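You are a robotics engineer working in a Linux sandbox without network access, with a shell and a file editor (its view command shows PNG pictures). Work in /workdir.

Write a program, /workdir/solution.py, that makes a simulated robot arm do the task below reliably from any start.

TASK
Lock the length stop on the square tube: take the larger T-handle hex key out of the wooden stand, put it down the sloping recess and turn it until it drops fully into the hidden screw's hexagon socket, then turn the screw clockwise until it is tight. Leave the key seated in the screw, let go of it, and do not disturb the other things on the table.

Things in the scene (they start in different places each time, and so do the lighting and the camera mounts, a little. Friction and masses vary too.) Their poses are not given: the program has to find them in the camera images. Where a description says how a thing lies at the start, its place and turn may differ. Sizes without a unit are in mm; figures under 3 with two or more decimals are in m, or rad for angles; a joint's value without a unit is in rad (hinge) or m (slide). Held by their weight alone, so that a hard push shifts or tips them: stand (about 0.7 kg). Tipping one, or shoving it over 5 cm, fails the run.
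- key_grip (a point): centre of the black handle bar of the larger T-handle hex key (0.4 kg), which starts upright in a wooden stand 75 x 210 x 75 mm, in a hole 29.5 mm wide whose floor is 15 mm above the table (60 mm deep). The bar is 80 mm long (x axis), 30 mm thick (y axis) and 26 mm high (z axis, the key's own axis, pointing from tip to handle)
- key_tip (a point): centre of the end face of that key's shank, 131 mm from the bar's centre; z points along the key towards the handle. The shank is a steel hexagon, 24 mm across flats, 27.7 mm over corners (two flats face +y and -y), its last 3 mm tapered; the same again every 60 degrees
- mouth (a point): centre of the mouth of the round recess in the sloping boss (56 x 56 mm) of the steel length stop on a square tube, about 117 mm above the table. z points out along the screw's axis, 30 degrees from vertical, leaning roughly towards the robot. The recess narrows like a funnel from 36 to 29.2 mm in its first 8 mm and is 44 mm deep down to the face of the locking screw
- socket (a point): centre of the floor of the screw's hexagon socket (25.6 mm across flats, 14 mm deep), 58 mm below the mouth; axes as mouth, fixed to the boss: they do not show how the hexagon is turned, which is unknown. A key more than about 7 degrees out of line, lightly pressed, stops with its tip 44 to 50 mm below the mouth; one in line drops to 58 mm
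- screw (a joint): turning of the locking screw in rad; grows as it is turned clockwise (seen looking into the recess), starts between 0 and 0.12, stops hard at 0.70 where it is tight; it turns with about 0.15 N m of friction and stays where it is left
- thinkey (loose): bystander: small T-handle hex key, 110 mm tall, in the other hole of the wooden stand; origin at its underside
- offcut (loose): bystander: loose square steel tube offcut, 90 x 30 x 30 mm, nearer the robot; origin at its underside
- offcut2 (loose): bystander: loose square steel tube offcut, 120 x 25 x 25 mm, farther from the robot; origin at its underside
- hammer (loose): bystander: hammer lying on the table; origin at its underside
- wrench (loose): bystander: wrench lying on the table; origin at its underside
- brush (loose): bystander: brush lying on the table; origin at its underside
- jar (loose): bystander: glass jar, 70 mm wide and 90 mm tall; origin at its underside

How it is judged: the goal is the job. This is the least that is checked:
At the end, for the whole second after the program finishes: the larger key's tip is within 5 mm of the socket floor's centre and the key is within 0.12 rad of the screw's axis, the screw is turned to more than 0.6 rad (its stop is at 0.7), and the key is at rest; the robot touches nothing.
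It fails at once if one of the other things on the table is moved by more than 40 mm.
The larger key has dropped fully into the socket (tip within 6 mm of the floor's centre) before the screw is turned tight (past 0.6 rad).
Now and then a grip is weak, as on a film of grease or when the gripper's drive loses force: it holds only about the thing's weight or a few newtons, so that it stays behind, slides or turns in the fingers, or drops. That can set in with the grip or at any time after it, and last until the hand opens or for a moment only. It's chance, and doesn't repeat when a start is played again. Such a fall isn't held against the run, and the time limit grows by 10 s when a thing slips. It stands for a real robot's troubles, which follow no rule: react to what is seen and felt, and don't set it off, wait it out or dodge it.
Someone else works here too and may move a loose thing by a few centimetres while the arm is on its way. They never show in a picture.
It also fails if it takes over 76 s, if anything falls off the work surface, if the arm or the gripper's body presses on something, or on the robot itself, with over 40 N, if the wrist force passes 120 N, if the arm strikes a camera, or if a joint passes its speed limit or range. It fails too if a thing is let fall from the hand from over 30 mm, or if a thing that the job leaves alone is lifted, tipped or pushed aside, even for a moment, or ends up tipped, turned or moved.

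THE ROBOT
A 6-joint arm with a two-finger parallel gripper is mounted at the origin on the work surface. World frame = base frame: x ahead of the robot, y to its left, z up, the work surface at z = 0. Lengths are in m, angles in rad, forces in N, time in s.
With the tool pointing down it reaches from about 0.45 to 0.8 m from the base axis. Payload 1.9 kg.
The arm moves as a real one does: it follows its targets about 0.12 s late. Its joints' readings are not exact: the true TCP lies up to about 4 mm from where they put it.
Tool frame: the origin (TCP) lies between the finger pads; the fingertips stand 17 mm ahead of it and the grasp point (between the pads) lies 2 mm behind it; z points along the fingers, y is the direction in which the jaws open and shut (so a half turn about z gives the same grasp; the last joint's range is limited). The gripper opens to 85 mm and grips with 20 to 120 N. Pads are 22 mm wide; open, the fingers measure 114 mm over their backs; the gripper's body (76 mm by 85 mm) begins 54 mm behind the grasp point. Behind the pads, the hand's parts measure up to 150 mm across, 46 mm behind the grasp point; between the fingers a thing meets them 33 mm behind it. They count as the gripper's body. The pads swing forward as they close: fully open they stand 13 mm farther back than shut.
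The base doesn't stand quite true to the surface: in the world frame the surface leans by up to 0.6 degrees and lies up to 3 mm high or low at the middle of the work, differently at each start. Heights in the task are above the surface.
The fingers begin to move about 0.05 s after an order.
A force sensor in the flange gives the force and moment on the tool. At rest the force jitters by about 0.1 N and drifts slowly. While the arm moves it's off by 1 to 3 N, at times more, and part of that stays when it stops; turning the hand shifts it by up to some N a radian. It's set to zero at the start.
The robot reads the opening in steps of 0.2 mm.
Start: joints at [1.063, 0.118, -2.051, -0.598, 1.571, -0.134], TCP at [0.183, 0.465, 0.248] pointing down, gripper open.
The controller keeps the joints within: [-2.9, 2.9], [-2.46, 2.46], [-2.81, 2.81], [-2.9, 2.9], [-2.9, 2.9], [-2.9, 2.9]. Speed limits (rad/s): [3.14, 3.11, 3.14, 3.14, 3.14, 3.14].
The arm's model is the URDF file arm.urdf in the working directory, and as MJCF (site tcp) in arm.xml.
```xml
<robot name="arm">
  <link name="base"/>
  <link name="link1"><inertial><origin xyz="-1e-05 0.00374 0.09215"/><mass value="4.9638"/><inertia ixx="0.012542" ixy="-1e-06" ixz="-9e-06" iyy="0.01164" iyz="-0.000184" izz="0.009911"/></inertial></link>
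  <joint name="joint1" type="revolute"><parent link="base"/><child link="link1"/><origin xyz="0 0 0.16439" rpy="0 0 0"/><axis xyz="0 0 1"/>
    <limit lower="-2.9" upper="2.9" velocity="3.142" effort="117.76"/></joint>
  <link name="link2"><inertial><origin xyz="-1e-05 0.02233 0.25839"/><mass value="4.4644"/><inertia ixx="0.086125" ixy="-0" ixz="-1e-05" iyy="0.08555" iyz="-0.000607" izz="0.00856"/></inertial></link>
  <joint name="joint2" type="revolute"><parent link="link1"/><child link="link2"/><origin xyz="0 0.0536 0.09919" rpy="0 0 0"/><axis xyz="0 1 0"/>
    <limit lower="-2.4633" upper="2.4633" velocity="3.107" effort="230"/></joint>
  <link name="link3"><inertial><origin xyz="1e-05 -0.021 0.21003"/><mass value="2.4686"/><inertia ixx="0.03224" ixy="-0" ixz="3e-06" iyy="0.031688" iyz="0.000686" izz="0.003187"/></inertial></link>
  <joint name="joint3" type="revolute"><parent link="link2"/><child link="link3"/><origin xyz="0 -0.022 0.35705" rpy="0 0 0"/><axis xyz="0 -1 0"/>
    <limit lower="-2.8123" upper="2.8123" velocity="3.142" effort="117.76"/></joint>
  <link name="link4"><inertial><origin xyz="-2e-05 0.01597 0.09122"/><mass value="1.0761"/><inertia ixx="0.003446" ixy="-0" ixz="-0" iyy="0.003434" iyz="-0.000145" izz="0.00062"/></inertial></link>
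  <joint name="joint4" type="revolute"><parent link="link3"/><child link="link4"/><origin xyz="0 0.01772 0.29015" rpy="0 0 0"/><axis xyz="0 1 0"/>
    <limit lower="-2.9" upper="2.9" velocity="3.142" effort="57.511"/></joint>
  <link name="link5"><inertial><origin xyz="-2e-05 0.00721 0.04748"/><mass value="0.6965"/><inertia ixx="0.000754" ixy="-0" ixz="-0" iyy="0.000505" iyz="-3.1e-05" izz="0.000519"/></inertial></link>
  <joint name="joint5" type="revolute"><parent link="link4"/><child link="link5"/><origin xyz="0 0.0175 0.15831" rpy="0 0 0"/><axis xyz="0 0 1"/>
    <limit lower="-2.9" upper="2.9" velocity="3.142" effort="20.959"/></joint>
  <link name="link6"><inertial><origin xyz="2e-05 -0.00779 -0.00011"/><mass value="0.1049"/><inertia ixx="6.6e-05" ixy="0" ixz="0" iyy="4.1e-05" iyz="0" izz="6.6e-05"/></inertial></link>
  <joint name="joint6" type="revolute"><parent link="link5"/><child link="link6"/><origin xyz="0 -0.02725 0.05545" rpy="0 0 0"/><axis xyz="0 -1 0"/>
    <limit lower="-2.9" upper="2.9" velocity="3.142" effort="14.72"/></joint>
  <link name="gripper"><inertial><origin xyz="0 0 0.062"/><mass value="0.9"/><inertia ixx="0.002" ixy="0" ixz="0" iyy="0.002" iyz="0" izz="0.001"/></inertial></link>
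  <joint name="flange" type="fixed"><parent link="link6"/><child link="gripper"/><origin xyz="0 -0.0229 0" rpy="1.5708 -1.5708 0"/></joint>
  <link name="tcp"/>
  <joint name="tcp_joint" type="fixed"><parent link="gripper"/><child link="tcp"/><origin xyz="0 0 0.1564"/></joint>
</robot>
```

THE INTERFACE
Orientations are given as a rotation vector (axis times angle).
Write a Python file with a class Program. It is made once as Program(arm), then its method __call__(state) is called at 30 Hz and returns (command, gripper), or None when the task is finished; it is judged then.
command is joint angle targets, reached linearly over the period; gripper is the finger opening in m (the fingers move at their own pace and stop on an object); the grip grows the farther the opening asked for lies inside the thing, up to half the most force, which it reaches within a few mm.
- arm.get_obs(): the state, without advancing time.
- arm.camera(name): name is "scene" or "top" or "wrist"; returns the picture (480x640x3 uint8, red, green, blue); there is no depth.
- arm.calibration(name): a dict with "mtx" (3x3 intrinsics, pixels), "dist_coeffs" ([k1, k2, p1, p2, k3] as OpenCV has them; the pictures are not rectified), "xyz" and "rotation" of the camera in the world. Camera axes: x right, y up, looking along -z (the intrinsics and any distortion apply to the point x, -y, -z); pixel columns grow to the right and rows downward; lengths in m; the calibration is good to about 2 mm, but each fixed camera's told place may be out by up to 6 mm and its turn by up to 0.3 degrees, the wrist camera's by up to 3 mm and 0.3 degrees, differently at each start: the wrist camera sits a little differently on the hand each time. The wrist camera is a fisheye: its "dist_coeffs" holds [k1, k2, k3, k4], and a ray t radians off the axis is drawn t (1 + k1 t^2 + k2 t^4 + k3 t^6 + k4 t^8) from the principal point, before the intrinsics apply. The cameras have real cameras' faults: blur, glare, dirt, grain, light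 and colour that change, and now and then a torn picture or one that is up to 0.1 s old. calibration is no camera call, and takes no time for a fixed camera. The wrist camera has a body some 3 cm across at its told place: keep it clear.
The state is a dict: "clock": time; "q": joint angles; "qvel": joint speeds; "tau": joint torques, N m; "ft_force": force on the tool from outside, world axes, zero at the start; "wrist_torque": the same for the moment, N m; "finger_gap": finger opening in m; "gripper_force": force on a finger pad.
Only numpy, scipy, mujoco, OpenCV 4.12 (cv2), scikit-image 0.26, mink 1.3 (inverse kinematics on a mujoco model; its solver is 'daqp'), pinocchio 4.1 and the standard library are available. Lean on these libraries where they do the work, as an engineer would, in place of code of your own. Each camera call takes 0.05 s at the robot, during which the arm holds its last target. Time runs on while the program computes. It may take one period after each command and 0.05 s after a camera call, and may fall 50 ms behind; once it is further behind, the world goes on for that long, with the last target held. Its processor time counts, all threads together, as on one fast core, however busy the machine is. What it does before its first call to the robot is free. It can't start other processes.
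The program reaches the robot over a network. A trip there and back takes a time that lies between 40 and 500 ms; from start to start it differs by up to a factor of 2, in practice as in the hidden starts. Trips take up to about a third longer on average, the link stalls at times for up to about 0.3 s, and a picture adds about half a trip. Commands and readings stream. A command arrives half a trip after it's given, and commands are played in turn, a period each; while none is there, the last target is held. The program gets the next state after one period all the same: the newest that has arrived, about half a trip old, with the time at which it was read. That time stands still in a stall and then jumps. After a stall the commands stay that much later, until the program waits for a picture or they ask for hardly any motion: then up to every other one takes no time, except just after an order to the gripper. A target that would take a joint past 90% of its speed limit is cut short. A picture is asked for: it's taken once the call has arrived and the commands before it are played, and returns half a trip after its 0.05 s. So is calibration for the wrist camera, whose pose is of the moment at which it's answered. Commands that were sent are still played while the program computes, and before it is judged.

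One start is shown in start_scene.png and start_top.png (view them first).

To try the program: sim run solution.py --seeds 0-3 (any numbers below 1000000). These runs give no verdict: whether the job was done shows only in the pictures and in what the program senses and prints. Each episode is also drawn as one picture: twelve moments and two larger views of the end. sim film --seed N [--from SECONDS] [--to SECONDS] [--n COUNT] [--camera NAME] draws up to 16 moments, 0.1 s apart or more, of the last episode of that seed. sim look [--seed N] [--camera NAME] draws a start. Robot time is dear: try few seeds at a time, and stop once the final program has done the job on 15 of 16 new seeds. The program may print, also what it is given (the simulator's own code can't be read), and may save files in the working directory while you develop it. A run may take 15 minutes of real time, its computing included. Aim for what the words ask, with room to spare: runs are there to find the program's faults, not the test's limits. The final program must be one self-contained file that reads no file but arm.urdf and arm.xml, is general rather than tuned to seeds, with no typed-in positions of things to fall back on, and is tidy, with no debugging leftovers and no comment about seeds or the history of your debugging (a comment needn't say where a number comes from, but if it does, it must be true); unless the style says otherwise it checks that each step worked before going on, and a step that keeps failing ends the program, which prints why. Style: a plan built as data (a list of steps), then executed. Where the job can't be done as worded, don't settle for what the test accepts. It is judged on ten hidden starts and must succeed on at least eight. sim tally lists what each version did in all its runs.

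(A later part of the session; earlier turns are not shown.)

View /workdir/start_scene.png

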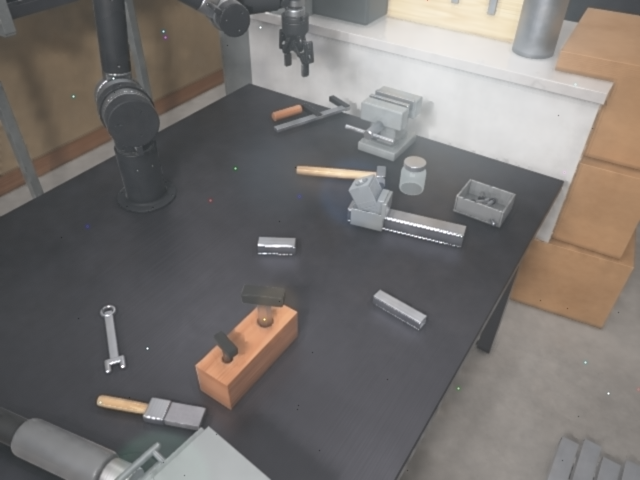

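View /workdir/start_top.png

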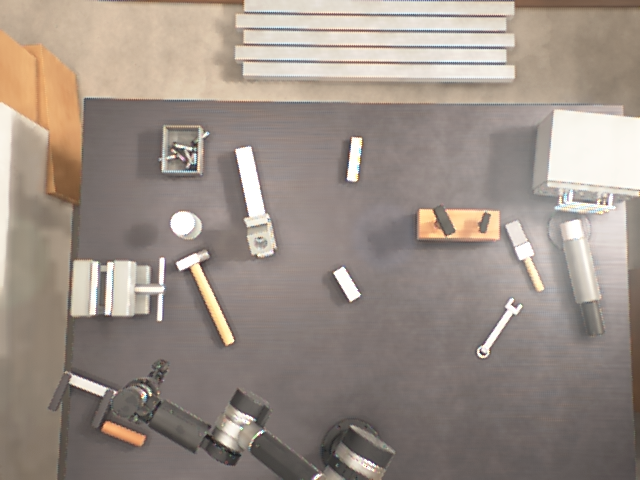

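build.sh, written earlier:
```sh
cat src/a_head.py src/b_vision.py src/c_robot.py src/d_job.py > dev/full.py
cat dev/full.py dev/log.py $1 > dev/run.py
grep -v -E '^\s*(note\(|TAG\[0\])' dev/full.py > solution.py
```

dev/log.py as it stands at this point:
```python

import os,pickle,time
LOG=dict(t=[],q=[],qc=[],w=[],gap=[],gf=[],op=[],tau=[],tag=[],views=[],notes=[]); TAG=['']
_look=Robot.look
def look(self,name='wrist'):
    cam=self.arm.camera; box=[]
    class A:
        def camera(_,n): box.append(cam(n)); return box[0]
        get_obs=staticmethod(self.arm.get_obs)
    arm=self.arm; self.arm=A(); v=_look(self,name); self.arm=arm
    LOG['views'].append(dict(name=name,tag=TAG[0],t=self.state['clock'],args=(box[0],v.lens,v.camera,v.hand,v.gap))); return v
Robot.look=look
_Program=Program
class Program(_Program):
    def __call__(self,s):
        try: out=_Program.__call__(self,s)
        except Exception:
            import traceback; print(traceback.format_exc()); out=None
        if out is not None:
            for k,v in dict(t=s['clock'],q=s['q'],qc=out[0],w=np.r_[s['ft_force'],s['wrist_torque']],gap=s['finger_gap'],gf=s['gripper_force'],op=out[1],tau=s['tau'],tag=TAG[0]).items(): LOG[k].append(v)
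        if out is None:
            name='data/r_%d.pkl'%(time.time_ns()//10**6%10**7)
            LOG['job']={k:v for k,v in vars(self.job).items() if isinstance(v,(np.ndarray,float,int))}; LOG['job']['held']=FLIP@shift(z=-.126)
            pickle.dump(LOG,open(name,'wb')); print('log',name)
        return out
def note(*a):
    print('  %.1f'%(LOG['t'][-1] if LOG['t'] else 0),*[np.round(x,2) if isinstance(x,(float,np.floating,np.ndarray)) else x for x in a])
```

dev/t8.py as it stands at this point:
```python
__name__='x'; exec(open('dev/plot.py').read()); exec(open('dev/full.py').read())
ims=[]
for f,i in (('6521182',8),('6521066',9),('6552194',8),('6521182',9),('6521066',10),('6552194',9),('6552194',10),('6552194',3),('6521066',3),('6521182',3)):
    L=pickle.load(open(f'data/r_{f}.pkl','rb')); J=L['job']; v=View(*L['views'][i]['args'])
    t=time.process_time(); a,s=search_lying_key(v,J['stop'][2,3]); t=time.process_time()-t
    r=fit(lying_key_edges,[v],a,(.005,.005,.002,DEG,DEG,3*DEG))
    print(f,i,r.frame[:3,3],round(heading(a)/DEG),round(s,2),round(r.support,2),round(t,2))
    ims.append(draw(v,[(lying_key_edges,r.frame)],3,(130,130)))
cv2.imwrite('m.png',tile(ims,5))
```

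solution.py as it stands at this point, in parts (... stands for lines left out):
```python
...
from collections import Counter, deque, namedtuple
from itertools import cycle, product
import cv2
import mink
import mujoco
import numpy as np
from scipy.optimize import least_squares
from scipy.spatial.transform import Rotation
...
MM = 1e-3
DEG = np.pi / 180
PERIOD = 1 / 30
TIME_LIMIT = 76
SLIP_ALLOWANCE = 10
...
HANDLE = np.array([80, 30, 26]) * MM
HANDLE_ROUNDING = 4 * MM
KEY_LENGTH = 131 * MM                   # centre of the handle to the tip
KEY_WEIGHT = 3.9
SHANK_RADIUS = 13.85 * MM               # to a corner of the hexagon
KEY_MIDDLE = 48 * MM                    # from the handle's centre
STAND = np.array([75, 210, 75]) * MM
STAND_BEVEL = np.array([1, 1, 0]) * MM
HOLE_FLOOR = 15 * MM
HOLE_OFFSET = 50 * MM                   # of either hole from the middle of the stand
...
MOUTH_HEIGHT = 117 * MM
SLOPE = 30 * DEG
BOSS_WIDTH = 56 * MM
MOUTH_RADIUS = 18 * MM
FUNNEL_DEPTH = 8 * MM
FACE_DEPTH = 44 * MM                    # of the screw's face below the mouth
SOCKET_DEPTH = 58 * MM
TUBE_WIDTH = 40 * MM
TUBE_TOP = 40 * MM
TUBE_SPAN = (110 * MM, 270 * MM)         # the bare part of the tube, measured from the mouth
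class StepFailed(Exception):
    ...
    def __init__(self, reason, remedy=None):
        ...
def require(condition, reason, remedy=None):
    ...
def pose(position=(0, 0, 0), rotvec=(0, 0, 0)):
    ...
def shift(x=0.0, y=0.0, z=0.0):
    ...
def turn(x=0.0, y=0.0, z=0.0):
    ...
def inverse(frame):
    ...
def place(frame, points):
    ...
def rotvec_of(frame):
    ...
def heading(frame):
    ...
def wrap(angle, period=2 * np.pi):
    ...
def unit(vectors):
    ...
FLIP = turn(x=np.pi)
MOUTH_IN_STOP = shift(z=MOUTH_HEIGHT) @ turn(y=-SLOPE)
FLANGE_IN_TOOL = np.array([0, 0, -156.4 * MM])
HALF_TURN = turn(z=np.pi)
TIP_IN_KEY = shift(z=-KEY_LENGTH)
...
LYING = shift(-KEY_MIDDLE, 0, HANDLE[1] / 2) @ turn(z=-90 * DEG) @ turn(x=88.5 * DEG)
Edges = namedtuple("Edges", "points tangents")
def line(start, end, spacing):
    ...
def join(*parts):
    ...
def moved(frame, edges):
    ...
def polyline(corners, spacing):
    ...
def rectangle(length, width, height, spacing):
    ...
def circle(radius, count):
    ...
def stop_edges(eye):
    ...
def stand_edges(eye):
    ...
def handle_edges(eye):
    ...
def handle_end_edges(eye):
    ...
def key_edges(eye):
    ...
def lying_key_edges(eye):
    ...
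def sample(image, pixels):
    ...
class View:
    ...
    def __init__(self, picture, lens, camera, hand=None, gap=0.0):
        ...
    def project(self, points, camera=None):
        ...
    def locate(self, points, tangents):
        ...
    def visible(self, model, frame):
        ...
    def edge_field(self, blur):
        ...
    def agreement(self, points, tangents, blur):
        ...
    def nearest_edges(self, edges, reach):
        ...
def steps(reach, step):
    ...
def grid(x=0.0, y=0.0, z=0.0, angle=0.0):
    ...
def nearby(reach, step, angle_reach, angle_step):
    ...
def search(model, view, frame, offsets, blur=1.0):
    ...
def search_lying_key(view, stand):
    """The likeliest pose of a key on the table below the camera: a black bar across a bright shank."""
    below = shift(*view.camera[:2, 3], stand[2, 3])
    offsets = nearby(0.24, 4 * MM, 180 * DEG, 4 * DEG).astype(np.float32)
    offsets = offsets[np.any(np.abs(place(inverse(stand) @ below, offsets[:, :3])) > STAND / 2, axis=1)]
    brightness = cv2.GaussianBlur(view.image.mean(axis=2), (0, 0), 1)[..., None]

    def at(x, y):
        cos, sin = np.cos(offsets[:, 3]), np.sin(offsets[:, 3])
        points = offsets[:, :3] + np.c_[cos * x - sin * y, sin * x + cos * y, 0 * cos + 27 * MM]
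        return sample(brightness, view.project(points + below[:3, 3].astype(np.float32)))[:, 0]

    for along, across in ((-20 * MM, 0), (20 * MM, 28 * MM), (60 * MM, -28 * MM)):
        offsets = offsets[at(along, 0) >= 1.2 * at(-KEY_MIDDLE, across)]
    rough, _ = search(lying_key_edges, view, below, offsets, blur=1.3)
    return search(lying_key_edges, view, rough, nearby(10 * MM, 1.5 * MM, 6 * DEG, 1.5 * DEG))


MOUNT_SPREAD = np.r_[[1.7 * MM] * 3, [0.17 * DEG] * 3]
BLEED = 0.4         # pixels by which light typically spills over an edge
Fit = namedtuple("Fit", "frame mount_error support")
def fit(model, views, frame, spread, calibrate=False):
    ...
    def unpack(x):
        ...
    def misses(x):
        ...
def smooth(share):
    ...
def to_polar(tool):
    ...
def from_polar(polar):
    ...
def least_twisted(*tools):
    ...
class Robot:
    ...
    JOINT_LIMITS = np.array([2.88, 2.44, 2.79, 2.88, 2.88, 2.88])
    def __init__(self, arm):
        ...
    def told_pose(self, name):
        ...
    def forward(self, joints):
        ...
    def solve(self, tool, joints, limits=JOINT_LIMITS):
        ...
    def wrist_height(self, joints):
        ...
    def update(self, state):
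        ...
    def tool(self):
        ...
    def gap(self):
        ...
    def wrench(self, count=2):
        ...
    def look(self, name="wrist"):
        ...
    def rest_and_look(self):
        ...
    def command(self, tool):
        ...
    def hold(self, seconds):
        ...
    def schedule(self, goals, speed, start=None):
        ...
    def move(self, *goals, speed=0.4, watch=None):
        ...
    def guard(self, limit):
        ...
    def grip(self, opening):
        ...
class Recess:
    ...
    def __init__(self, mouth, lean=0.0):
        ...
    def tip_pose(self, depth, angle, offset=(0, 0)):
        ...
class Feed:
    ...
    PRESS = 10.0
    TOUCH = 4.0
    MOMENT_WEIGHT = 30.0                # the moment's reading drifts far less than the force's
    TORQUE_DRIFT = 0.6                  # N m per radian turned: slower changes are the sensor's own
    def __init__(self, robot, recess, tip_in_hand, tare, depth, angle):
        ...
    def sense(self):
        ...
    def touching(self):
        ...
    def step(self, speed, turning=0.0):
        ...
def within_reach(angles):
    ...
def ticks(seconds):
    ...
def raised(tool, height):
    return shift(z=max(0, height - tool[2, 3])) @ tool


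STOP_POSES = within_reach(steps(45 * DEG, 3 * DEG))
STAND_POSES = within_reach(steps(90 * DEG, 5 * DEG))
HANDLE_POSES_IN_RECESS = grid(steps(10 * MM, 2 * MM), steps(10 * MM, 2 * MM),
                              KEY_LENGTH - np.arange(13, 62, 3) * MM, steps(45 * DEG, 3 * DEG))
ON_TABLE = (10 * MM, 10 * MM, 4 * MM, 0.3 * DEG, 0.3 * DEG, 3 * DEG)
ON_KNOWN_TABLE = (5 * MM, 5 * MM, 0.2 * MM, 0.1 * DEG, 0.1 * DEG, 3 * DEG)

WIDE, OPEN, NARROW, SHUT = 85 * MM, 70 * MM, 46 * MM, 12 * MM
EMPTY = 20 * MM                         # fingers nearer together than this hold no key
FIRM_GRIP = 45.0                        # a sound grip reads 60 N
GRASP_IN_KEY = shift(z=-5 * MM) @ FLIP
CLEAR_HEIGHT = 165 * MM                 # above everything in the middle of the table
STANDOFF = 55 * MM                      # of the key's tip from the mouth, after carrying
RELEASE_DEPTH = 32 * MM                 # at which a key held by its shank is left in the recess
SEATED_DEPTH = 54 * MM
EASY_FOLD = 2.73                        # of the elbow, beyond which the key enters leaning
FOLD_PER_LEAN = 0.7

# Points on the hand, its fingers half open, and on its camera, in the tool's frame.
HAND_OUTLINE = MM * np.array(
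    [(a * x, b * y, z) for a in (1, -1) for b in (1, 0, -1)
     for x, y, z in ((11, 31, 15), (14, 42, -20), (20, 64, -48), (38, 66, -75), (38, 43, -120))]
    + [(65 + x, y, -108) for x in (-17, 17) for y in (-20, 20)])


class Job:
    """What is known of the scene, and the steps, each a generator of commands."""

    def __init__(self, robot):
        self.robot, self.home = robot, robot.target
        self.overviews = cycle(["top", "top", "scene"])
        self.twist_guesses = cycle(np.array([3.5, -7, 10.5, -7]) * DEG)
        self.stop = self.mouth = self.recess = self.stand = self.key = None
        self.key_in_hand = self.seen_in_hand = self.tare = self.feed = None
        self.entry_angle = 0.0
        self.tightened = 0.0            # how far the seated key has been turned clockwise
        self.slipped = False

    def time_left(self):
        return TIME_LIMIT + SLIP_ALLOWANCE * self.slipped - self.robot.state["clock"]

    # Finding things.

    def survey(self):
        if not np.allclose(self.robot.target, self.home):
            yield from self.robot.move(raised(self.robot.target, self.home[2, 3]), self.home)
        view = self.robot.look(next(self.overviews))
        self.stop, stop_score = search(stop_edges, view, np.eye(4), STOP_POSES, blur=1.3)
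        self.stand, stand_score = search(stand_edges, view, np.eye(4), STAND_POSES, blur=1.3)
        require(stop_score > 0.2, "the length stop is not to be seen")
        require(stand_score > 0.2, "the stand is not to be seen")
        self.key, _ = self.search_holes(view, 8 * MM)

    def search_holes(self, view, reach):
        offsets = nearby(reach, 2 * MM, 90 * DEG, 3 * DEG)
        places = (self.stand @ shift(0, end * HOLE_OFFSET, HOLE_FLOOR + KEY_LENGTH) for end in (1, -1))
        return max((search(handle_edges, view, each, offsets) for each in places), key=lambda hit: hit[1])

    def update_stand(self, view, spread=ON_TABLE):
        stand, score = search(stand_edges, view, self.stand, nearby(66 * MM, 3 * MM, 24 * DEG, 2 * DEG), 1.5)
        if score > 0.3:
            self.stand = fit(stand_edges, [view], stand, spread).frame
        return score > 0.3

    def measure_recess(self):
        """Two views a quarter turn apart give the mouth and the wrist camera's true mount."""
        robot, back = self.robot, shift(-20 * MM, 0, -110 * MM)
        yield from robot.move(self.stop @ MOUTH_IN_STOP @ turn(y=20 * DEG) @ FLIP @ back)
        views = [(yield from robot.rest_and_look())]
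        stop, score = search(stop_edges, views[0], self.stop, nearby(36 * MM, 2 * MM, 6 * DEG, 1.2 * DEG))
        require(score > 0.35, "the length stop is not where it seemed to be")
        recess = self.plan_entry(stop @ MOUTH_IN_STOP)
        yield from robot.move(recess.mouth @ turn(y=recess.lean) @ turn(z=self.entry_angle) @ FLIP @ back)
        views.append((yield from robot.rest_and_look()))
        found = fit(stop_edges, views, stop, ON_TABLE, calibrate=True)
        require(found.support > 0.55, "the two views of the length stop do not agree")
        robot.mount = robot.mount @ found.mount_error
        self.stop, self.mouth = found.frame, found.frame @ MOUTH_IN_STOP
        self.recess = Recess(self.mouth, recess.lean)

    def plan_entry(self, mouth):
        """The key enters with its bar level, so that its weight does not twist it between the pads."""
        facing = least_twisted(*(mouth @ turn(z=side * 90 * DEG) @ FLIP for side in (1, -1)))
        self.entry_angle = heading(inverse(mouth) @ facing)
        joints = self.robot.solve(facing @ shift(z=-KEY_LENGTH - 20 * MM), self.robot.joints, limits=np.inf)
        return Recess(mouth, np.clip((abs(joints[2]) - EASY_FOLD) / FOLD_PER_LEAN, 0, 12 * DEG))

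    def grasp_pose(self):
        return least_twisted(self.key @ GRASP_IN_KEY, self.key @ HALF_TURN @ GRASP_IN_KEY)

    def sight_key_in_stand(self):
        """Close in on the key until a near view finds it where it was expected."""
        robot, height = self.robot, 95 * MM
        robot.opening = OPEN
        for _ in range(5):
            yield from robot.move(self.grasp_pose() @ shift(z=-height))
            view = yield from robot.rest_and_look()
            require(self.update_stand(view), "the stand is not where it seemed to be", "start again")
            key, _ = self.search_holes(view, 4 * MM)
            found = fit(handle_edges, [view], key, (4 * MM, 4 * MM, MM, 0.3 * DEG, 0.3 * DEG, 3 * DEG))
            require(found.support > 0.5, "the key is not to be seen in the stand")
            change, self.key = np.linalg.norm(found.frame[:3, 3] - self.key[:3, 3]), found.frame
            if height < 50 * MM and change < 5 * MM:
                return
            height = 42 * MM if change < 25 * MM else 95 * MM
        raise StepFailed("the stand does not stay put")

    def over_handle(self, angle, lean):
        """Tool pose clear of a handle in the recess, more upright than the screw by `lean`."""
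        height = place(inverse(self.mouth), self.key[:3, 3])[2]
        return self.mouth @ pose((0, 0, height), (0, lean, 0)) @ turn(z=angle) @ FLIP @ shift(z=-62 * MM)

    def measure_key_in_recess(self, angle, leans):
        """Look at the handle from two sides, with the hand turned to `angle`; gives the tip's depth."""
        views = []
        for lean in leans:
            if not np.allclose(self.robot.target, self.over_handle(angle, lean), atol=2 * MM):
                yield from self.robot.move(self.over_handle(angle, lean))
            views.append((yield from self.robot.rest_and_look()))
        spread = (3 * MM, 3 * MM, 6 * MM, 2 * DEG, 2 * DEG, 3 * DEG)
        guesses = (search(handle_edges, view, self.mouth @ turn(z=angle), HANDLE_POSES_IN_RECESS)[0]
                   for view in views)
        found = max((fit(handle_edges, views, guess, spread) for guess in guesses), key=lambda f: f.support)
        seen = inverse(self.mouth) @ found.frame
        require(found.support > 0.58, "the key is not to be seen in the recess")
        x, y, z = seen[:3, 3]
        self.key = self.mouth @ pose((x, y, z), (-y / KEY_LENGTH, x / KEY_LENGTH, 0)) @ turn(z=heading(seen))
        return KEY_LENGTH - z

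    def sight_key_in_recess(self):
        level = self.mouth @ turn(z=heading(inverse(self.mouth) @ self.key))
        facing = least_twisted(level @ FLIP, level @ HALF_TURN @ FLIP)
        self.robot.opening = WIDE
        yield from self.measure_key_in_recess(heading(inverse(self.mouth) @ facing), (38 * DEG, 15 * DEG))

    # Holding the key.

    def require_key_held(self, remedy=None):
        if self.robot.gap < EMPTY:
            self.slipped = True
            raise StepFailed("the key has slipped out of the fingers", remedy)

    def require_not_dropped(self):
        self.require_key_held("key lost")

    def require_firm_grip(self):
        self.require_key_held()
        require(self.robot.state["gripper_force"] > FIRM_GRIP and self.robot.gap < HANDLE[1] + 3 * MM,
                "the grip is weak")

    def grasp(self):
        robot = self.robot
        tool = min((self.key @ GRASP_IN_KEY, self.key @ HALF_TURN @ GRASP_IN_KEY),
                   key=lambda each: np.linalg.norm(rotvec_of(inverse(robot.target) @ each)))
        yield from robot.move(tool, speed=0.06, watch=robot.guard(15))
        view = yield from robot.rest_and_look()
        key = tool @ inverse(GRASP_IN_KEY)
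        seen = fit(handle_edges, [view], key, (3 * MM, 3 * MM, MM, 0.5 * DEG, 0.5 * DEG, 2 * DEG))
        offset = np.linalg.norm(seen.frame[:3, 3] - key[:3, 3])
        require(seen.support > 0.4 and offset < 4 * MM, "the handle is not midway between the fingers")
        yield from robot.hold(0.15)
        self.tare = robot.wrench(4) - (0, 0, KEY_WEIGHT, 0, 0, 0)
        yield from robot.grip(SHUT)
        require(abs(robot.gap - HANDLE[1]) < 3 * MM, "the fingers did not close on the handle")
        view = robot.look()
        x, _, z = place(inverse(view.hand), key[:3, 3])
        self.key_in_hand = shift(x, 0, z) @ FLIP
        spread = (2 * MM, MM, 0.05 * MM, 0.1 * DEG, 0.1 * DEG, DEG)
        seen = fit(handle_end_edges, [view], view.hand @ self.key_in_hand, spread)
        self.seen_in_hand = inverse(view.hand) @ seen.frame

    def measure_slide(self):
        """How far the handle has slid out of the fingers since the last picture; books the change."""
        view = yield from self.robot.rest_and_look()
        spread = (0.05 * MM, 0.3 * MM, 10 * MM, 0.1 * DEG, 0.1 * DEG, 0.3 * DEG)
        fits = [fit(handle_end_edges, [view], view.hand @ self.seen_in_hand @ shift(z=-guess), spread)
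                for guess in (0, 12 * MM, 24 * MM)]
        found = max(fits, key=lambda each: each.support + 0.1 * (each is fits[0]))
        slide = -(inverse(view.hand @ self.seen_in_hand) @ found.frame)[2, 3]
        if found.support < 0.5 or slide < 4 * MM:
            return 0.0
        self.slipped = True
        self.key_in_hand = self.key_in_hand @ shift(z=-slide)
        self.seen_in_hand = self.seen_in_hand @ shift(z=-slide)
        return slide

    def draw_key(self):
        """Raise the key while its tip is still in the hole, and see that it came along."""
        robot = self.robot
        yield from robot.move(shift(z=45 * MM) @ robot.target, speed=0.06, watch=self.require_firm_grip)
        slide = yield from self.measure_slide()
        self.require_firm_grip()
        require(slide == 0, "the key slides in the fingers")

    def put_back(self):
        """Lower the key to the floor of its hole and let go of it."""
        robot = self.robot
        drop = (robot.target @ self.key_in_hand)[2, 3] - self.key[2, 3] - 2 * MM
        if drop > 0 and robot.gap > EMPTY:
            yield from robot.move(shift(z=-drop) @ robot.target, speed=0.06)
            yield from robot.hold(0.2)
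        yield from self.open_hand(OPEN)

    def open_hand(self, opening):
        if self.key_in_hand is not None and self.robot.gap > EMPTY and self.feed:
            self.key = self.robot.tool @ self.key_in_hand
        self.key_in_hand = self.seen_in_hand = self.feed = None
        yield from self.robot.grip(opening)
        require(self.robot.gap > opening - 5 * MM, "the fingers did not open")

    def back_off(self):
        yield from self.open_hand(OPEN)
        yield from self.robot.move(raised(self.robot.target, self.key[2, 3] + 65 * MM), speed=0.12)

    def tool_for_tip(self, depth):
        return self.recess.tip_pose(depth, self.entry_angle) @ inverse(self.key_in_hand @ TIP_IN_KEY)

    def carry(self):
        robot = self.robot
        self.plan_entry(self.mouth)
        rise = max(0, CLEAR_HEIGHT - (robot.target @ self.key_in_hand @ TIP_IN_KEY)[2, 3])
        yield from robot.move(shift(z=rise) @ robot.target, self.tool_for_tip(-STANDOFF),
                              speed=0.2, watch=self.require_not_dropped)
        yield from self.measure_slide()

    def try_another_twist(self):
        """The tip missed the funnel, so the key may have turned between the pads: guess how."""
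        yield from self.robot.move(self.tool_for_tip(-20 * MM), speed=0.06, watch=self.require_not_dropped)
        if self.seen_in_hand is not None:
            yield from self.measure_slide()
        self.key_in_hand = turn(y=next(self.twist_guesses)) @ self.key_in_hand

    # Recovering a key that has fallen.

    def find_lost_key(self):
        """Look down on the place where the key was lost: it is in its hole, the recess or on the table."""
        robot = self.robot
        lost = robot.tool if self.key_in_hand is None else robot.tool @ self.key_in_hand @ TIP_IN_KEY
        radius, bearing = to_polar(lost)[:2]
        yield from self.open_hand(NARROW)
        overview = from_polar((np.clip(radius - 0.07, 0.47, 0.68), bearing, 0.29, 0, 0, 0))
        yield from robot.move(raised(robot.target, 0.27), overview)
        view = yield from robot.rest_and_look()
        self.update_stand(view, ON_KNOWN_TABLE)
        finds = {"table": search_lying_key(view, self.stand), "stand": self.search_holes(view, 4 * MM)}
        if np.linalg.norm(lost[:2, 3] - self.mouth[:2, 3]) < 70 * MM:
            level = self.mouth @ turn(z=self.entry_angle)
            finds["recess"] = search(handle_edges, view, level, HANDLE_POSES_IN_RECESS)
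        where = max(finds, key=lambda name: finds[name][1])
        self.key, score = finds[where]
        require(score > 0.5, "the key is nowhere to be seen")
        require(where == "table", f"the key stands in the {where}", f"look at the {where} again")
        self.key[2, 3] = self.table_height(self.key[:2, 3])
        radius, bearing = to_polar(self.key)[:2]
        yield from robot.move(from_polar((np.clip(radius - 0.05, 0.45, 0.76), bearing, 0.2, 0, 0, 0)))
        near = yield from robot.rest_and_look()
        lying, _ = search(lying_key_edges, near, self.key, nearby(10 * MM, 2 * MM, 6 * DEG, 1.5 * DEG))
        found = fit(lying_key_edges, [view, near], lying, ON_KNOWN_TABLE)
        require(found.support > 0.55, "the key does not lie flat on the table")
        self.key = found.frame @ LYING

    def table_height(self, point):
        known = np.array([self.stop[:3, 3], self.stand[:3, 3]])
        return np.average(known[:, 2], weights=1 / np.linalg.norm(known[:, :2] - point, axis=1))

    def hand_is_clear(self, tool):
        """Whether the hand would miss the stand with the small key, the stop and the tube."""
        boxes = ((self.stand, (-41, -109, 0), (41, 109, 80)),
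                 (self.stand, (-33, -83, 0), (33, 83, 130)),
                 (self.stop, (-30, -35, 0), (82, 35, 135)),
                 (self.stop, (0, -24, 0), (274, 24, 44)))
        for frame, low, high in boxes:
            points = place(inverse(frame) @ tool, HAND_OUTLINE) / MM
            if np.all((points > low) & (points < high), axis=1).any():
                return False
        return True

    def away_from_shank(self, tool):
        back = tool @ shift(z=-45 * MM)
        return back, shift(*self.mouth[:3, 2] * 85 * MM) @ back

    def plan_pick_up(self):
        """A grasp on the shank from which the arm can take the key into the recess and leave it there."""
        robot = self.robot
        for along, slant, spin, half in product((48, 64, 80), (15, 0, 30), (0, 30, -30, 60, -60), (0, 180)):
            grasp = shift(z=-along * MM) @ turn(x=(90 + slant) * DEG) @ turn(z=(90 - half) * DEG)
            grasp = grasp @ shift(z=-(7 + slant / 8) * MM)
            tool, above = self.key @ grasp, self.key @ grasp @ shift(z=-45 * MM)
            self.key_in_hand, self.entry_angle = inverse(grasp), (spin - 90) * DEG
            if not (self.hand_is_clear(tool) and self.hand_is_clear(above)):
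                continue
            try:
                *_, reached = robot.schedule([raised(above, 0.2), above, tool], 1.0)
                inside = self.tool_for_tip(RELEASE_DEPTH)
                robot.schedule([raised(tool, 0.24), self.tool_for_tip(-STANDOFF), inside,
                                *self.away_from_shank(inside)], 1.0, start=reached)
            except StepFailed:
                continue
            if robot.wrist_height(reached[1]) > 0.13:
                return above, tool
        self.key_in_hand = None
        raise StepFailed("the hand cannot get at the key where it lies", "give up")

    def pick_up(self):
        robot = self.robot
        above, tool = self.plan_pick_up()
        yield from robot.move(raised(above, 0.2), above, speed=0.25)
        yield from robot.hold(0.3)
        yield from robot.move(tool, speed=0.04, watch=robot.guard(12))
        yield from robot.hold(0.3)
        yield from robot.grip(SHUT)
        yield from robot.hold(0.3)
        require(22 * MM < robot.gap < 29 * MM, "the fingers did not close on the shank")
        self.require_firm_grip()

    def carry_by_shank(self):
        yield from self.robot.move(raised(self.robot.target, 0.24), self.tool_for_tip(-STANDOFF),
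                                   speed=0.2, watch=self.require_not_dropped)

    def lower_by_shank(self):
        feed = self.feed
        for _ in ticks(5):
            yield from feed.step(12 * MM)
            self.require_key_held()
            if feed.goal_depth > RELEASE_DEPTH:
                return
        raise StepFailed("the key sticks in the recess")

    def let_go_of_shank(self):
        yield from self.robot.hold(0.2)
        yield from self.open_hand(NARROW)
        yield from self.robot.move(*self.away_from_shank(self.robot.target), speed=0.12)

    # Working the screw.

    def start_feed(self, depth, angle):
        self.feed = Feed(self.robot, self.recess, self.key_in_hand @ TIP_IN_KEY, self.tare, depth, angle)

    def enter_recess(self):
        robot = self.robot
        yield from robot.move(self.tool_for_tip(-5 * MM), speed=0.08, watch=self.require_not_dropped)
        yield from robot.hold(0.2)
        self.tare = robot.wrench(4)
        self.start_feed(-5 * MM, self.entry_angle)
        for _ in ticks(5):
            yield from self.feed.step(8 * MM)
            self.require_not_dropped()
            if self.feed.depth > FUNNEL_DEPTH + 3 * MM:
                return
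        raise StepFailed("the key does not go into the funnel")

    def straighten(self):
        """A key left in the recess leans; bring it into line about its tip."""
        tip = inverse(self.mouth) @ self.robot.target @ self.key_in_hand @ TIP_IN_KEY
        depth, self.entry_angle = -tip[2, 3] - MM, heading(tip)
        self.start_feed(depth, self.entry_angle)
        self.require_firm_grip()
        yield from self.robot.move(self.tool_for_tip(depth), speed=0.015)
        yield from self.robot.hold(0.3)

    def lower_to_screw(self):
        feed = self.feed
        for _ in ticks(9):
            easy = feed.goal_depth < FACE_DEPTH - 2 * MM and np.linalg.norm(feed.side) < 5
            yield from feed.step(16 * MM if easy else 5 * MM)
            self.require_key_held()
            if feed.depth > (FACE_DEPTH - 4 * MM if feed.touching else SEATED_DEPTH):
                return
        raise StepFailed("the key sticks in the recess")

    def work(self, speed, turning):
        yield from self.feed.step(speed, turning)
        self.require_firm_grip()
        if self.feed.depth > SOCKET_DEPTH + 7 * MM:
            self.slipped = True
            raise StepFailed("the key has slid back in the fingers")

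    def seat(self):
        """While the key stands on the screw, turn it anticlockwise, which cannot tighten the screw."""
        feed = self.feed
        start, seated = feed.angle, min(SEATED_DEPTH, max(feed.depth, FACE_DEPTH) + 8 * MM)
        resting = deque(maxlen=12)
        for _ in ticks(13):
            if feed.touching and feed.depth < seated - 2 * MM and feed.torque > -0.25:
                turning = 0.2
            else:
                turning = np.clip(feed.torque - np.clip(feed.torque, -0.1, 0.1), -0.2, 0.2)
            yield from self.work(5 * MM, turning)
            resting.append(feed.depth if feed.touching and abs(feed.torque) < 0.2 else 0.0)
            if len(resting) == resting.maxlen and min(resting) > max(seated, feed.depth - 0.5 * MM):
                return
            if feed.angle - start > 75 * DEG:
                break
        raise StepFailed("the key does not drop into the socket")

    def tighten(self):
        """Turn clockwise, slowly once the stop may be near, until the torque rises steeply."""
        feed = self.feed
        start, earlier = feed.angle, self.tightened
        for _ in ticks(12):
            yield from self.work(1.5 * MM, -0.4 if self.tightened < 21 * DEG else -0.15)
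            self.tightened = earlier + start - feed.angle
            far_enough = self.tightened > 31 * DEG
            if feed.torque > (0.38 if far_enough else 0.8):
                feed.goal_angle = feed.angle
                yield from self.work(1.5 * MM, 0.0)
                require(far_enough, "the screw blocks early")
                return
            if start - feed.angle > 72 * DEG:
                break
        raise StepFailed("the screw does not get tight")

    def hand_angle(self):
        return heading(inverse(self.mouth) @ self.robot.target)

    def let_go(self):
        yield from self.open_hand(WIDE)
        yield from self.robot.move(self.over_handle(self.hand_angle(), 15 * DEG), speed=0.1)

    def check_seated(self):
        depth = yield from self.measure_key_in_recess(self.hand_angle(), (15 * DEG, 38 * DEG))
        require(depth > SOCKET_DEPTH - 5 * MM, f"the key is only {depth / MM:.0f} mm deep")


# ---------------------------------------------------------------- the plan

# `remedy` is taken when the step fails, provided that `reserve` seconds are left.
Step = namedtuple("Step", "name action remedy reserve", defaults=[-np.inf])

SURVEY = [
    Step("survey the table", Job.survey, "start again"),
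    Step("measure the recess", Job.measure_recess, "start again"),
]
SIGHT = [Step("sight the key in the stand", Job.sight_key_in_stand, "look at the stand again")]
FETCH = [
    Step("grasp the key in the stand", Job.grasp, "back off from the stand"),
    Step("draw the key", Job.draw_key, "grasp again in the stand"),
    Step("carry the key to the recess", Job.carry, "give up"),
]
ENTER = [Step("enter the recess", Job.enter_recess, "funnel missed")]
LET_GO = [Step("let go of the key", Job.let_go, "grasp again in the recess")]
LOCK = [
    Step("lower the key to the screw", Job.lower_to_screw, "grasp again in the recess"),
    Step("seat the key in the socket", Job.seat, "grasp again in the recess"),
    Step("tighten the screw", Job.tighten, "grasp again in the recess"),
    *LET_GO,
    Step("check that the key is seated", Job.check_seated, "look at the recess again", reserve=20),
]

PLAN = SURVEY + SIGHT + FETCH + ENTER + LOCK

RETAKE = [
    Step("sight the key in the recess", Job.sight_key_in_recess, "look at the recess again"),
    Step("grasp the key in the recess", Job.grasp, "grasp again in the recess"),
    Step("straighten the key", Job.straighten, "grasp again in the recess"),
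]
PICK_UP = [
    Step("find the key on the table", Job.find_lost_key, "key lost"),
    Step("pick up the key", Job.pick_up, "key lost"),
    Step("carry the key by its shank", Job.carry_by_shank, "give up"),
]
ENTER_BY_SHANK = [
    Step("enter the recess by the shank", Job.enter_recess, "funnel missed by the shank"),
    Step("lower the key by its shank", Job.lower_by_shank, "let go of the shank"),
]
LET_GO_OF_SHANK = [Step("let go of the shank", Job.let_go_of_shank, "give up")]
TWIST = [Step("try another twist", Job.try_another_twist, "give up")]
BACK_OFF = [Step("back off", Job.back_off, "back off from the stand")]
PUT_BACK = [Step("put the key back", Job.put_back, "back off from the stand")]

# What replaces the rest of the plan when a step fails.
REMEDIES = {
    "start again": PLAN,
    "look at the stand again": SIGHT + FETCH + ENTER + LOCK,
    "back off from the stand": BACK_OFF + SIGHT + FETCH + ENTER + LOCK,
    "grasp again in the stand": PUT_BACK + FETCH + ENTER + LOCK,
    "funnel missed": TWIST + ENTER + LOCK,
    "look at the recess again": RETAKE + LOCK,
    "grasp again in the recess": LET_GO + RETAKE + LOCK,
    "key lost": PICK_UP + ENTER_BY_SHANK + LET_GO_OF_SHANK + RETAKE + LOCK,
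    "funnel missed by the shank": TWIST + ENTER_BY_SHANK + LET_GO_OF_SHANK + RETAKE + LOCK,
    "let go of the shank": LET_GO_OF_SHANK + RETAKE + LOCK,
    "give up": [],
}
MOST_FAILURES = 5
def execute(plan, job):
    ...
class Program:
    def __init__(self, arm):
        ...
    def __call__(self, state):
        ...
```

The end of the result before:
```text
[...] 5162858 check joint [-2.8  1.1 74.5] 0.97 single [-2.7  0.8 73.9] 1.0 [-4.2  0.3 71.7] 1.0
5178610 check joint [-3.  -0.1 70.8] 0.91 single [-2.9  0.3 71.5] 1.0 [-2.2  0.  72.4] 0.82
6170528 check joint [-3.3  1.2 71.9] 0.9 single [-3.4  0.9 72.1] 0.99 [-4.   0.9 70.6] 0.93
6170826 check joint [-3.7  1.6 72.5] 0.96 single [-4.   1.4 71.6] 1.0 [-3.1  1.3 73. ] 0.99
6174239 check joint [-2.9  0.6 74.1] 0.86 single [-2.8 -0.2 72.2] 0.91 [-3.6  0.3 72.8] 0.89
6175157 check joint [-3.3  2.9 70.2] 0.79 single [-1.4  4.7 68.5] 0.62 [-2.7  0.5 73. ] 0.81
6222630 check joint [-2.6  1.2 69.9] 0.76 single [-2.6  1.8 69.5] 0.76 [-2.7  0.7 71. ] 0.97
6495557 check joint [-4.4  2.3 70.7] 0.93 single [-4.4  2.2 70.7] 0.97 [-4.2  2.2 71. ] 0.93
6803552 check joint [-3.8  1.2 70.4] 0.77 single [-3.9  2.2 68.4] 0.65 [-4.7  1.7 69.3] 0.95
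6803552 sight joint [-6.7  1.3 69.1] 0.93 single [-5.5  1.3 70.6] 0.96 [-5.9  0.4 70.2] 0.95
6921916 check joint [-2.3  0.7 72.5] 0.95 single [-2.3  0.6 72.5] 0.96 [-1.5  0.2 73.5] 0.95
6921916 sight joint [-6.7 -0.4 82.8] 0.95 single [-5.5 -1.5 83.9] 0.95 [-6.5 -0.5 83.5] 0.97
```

```bash
cd /workdir; python - <<'E'
exec(open('dev/ed.py').read())
between(D,"    def seat(self):","    def tighten",'''    def seat(self):
        """While the key stands on the screw, turn it anticlockwise, which cannot tighten the screw."""
        feed = self.feed
        start, seated = feed.angle, min(SEATED_DEPTH, max(feed.depth, FACE_DEPTH) + 8 * MM)
        depths, pressing, turn_back_to = deque([feed.depth], maxlen=12), 0, None
        for _ in ticks(13):
            stopped = feed.touching and feed.depth - depths[0] < 0.8 * MM
            if feed.torque < -0.25 and turn_back_to is None:    # the socket has caught the key
                turn_back_to, seated = feed.angle - 9 * DEG, min(seated, SOCKET_DEPTH - 5 * MM)
            if turn_back_to is not None and feed.goal_angle > turn_back_to:
                turning = -0.3
            elif turn_back_to is None and stopped and feed.depth < seated:
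                turning = 0.2
            else:
                turning = np.clip(feed.torque - np.clip(feed.torque, -0.1, 0.1), -0.2, 0.2)
            yield from self.work(5 * MM, turning)
            depths.append(feed.depth)
            pressing = pressing + 1 if feed.touching and abs(feed.torque) < 0.2 else 0
            if pressing >= depths.maxlen and min(depths) > max(seated, feed.depth - 0.5 * MM):
                note('seated',feed.depth*1e3,(feed.angle-start)/DEG,feed.offset*1e3,turn_back_to)
                return
            if feed.angle - start > 75 * DEG:
                break
        raise StepFailed("the key does not drop into the socket")

''')
sub(D,"SEATED_DEPTH = 54 * MM","SEATED_DEPTH = 55.5 * MM")
sub(B,"    brightness = cv2.GaussianBlur(view.image.mean(axis=2), (0, 0), 1)[..., None]\n",
"""    whiteness = np.maximum(2 * view.image.min(axis=2) - view.image.max(axis=2), 1)     # wood has none
    whiteness = cv2.GaussianBlur(whiteness, (0, 0), 1)[..., None]
""")
sub(B,"return sample(brightness,","return sample(whiteness,")
sub(B,"a black bar across a bright shank","a black bar across a steel shank")
sub(D,"        self.entry_angle = 0.0\n","        self.entry_angle = 0.0\n        self.lost_at = self.look_offsets = None\n")
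between(D,"        lost = robot.tool if self","        view = yield from robot.rest_and_look()\n        self.update_stand(view, ON_K",'''        if self.key_in_hand is not None:
            self.lost_at = robot.tool @ self.key_in_hand @ shift(z=-KEY_MIDDLE)
            self.look_offsets = cycle((-0.07, -0.17, 0.03))
        radius, bearing = to_polar(self.lost_at)[:2]
        yield from self.open_hand(NARROW)
        overview = from_polar((np.clip(radius + next(self.look_offsets), 0.38, 0.7), bearing, 0.29, 0, 0, 0))
        yield from robot.move(raised(robot.target, 0.27))
        robot.opening = WIDE
        yield from robot.move(overview)
''')
sub(D,"np.linalg.norm(lost[:2, 3] - self.mouth[:2, 3]) < 70 * MM","np.linalg.norm(self.lost_at[:2, 3] - self.mouth[:2, 3]) < 90 * MM")
sub(D,"np.clip(radius - 0.05, 0.45, 0.76)","np.clip(radius - 0.05, 0.38, 0.76)")
sub(D,"        above, tool = self.plan_pick_up()\n","        above, tool = self.plan_pick_up()\n        robot.opening = NARROW\n")
sub(D,'require(score > 0.5, "the key is nowhere to be seen")','require(score > (0.5 if where == "table" else 0.62), "the key is nowhere to be seen")')
sub(D,"where = max(finds, key=lambda name: finds[name][1])",'where = max(finds, key=lambda name: finds[name][1] + 0.1 * (name == "table"))')
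sub(D,'''        require(22 * MM < robot.gap < 29 * MM, "the fingers did not close on the shank")
        self.require_firm_grip()
''','''        require(22 * MM < robot.gap < 29 * MM, "the fingers did not close on the shank", "key lost")
        self.require_firm_grip()
''')
between(D,"    def pick_up(self):","        yield from robot.grip(SHUT)\n        yield from robot.hold(0.3)",'''    def reach_for_shank(self):
        robot = self.robot
        above, tool = self.plan_pick_up()
        robot.opening = NARROW
        yield from robot.move(raised(above, 0.2), above, speed=0.25)
        yield from robot.hold(0.3)
        yield from robot.move(tool, speed=0.04, watch=robot.guard(12))

    def grasp_shank(self):
        robot = self.robot
        yield from robot.grip(NARROW)
        yield from robot.hold(0.3)
''')
sub(D,'''    Step("pick up the key", Job.pick_up, "key lost"),
    Step("carry the key by its shank", Job.carry_by_shank, "give up"),
]
''','''    Step("reach for the shank", Job.reach_for_shank, "key lost"),
]
FETCH_BY_SHANK = [
    Step("grasp the shank", Job.grasp_shank, "grasp the shank again"),
    Step("carry the key by its shank", Job.carry_by_shank, "give up"),
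]
''')
sub(D,"PICK_UP = [","FIND_FALLEN = [")
sub(D,'''    "key lost": PICK_UP + ENTER_BY_SHANK + LET_GO_OF_SHANK + RETAKE + LOCK,
''','''    "key lost": FIND_FALLEN + FETCH_BY_SHANK + ENTER_BY_SHANK + LET_GO_OF_SHANK + RETAKE + LOCK,
    "grasp the shank again": FETCH_BY_SHANK + ENTER_BY_SHANK + LET_GO_OF_SHANK + RETAKE + LOCK,
''')
s=open('dev/log.py').read()
s=s.replace("        if out is None:\n","        if out is None or (s['clock']>74.5 and not LOG.get('late')):\n            LOG['late']=1\n")
open('dev/log.py','w').write(s)
s=open('dev/t8.py').read().replace("J['stop'][2,3])","J['stand'])").replace("('6521182',9),('6521066',10)","('6884414',9),('6884414',8),('6884414',11),('6669485',8),('6804202',8)")
open('dev/t8.py','w').write(s)
E
sh build.sh; python dev/t8.py; sim run dev/run.py --seeds 20-27 | grep -v -E "drawn|between|held|survey| key [01]|printed|Done"
```

```text
6521182 8 [ 0.5643 -0.1265 -0.0019] 76 0.69 0.87 1.42
6521066 9 [ 0.5245  0.0826 -0.0076] -60 0.77 0.63 1.32
6552194 8 [ 0.5828 -0.0278  0.0008] 88 0.65 0.79 1.21
6884414 9 [0.3907 0.126  0.0006] 2 0.56 0.88 1.34
6884414 8 [ 0.3915  0.1246 -0.0038] 2 0.72 0.71 1.34
6884414 11 [ 0.3919  0.1235 -0.0009] -6 0.4 1.0 1.26
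6669485 8 [ 0.4523  0.3779 -0.0068] -170 0.81 0.35 1.33
6804202 8 [ 0.5697 -0.1089  0.0079] 77 0.63 0.74 1.35
6552194 9 [ 0.5817 -0.0231 -0.0016] 88 0.68 0.82 1.39
6552194 10 [ 0.5822 -0.0229 -0.0007] 90 0.73 0.92 1.27
6552194 3 [0.4658 0.3827 0.0003] -175 0.37 0.4 1.25
6521066 3 [ 0.7568 -0.0409 -0.0062] 12 0.4 0.34 1.32
6521182 3 [ 0.4669  0.3713 -0.0015] -151 0.06 0.95 1.19
seed 20: ran (56.51 s, 1.63 s of it while the program computed)
  peaks (forces smoothed over 0.04 s; joint_speed as a share of its limit): {'wrist_N': 25.5, 'joint_speed': 0.6}
      6.6 recess 0.88 0.86 [ 0.58 -0.26  0.03] [ 546.41 -193.37    1.46] 0.0
      9.4 stand 0.7 [6. 3.]
      10.8 stand 0.64 [0. 0.]
      15.4 slide 1.44 [0.88 0.88 0.32] 59.43
      18.9 slide 10.82 [0.56 0.76 0.48] 59.55
      28.0 contact 55.66 [0. 0.]
      29.2 seated 59.76 0.05 [-0.32  0.15] None
    36.1 s: could not tighten the screw: the screw does not get tight.
      42.6 in recess 0.86 [-4.66  0.16 71.43] 20.29
      47.4 contact 58.47 [-0.01 -0.  ]
      48.4 seated 59.87 0.11 [-1.14  0.68] None
      50.9 tight 89.66 59.75 0.4
      54.4 in recess 0.91 [-5.03  1.78 71.3 ] 13.14
    log data/r_7083275.pkl
seed 21: ran (41.72 s, 1.33 s of it while the program computed)
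  peaks (forces smoothed over 0.04 s; joint_speed as a share of its limit): {'wrist_N': 26.86, 'joint_speed': 0.58}
      6.0 recess 0.85 0.9 [0.83 1.09 0.46] [664.78 131.01  -1.24] 0.0
      8.5 stand 0.59 [ -6. -12.]
      9.8 stand 0.62 [0. 0.]
      15.2 slide 0.49 [1.   1.   0.48] 59.54
      18.3 slide 0.5 [0.72 0.68 0.52] 59.69
      26.9 contact 47.79 [-0.01  0.57]
      30.2 seated 58.46 1.88 [-1.02  1.16] None
      35.1 tight 58.54 58.38 0.41
      39.4 in recess 0.91 [-5.17  0.74 71.84] 41.06
    log data/r_7062702.pkl
seed 22: ran (40.38 s, 1.41 s of it while the program computed)
  peaks (forces smoothed over 0.04 s; joint_speed as a share of its limit): {'wrist_N': 25.57, 'joint_speed': 0.53}
      6.8 recess 0.88 0.93 [ 0.24 -1.37 -1.22] [ 603.89 -197.32   -2.84] 0.0
      9.1 stand 0.7 [-3. -3.]
      10.6 stand 0.57 [ 3. -0.]
      15.5 slide 0.38 [0.8  0.84 0.44] 59.49
      18.6 slide 1.21 [0.72 0.72 0.44] 59.66
      26.7 contact 48.44 [ 0.76 -0.43]
      30.7 seated 59.23 9.16 [ 1.2  -1.11] None
      33.9 tight 44.07 59.1 0.42
      38.1 in recess 0.92 [-3.4   0.79 71.91] -119.4
    log data/r_7062182.pkl
seed 23: ran (14.92 s, 1.57 s of it while the program computed)
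  peaks (forces smoothed over 0.04 s; joint_speed as a share of its limit): {'wrist_N': 1.66, 'joint_speed': 0.51}
      5.2 recess 0.86 0.89 [ 0.79 -0.94 -0.18] [534.84 299.26   0.59] 0.0
      7.9 stand 0.51 [ 12. -12.]
    8.3 s: could not sight the key in the stand: the key is not to be seen in the stand.
      9.2 stand 0.61 [ 0. -3.]
    9.6 s: could not sight the key in the stand: the key is not to be seen in the stand.
      10.5 stand 0.62 [ 0. -3.]
    10.9 s: could not sight the key in the stand: the key is not to be seen in the stand.
      11.8 stand 0.63 [-3.  6.]
    12.1 s: could not sight the key in the stand: the key is not to be seen in the stand.
      13.1 stand 0.63 [ 0. -3.]
    13.4 s: could not sight the key in the stand: the key is not to be seen in the stand.
    Giving up after 5 attempt(s) to sight the key in the stand.
    log data/r_7037289.pkl
seed 24: ran (26.47 s, 2.25 s of it while the program computed)
  peaks (forces smoothed over 0.04 s; joint_speed as a share of its limit): {'wrist_N': 2.67, 'joint_speed': 0.5}
      6.9 recess 0.72 0.74 [ 2.43  1.55 -0.21] [ 560.55 -234.31   -2.6 ] 0.0
      9.4 stand 0.54 [ 6. -6.]
      10.8 stand 0.54 [ 0. -0.]
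      12.4 stand 0.58 [0. 3.]
    12.8 s: could not sight the key in the stand: the key is not to be seen in the stand.
      13.9 stand 0.63 [-3.  3.]
      15.3 stand 0.58 [-0.  3.]
    15.9 s: could not sight the key in the stand: the key is not to be seen in the stand.
      16.9 stand 0.62 [-0.  3.]
      18.4 stand 0.58 [-0.  3.]
    18.9 s: could not sight the key in the stand: the key is not to be seen in the stand.
      19.8 stand 0.63 [0. 3.]
      21.3 stand 0.58 [0. 3.]
    21.9 s: could not sight the key in the stand: the key is not to be seen in the stand.
      22.8 stand 0.62 [0. 3.]
      24.3 stand 0.56 [0. 3.]
    24.9 s: could not sight the key in the stand: the key is not to be seen in the stand.
    Giving up after 5 attempt(s) to sight the key in the stand.
    log data/r_7059723.pkl
seed 25: ran (41.85 s, 1.26 s of it while the program computed)
  peaks (forces smoothed over 0.04 s; joint_speed as a share of its limit): {'wrist_N': 28.55, 'joint_speed': 0.59}
      5.6 recess 0.92 0.94 [ 2.34 -0.9  -0.51] [655.38 152.51  -2.81] 0.0
      7.8 stand 0.68 [ 6. -0.]
      9.3 stand 0.6 [-0. -0.]
      14.2 slide 0.32 [0.96 0.96 0.32] 59.4
      17.0 slide 1.7 [0.96 0.96 0.32] 59.51
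      24.8 contact 47.87 [-0.01  0.  ]
      32.1 seated 58.82 39.73 [-1.18 -0.27] None
      35.3 tight 44.18 58.59 0.4
      39.7 in recess 0.93 [-2.15  0.35 72.46] 90.39
    log data/r_7101511.pkl
seed 26: ran (38.93 s, 1.31 s of it while the program computed)
  peaks (forces smoothed over 0.04 s; joint_speed as a share of its limit): {'wrist_N': 28.36, 'joint_speed': 0.57}
      5.3 recess 0.91 0.92 [ 1.17 -1.81 -1.28] [506.74 215.62  -3.53] 0.0
      8.1 stand 0.6 [6. 6.]
      9.6 stand 0.62 [0. 0.]
      14.4 slide 0.51 [0.96 0.96 0.4 ] 59.49
      18.4 slide 0.93 [0.92 0.92 0.28] 59.61
      27.8 contact 55.6 [-0.09  0.12]
      28.8 seated 58.71 -0.02 [-0.79  0.17] None
      32.3 tight 45.54 58.55 0.4
      36.7 in recess 0.76 [-5.29  0.64 70.67] 49.4
    log data/r_7097841.pkl
seed 27: ran (66.55 s, 1.6 s of it while the program computed)
  peaks (forces smoothed over 0.04 s; joint_speed as a share of its limit): {'wrist_N': 24.1, 'joint_speed': 0.62}
      6.3 recess 0.85 0.86 [-0.98 -0.86 -0.54] [ 589.95 -129.22   -1.81] 0.0
      8.9 stand 0.63 [-12.   3.]
      10.4 stand 0.59 [ 0. -0.]
    14.1 s: could not draw the key: the grip is weak.
    18.4 s: could not draw the key: the grip is weak.
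      24.0 slide 1.23 [0.8  0.84 0.16] 59.47
      27.0 slide 12.07 [0.48 0.76 0.56] 59.62
      36.7 contact 55.62 [0. 0.]
      38.1 seated 59.95 0.01 [-0.65  0.13] None
    44.6 s: could not tighten the screw: the screw does not get tight.
      51.4 in recess 0.9 [-3.45 -0.14 73.4 ] 19.8
      56.6 contact 56.7 [-0.01  0.  ]
      57.7 seated 57.91 0.12 [-1.22  0.63] None
      60.0 tight 87.36 57.41 0.4
      64.3 in recess 0.98 [-4.5   1.26 73.04] 13.76
    log data/r_7132435.pkl
8 run
```

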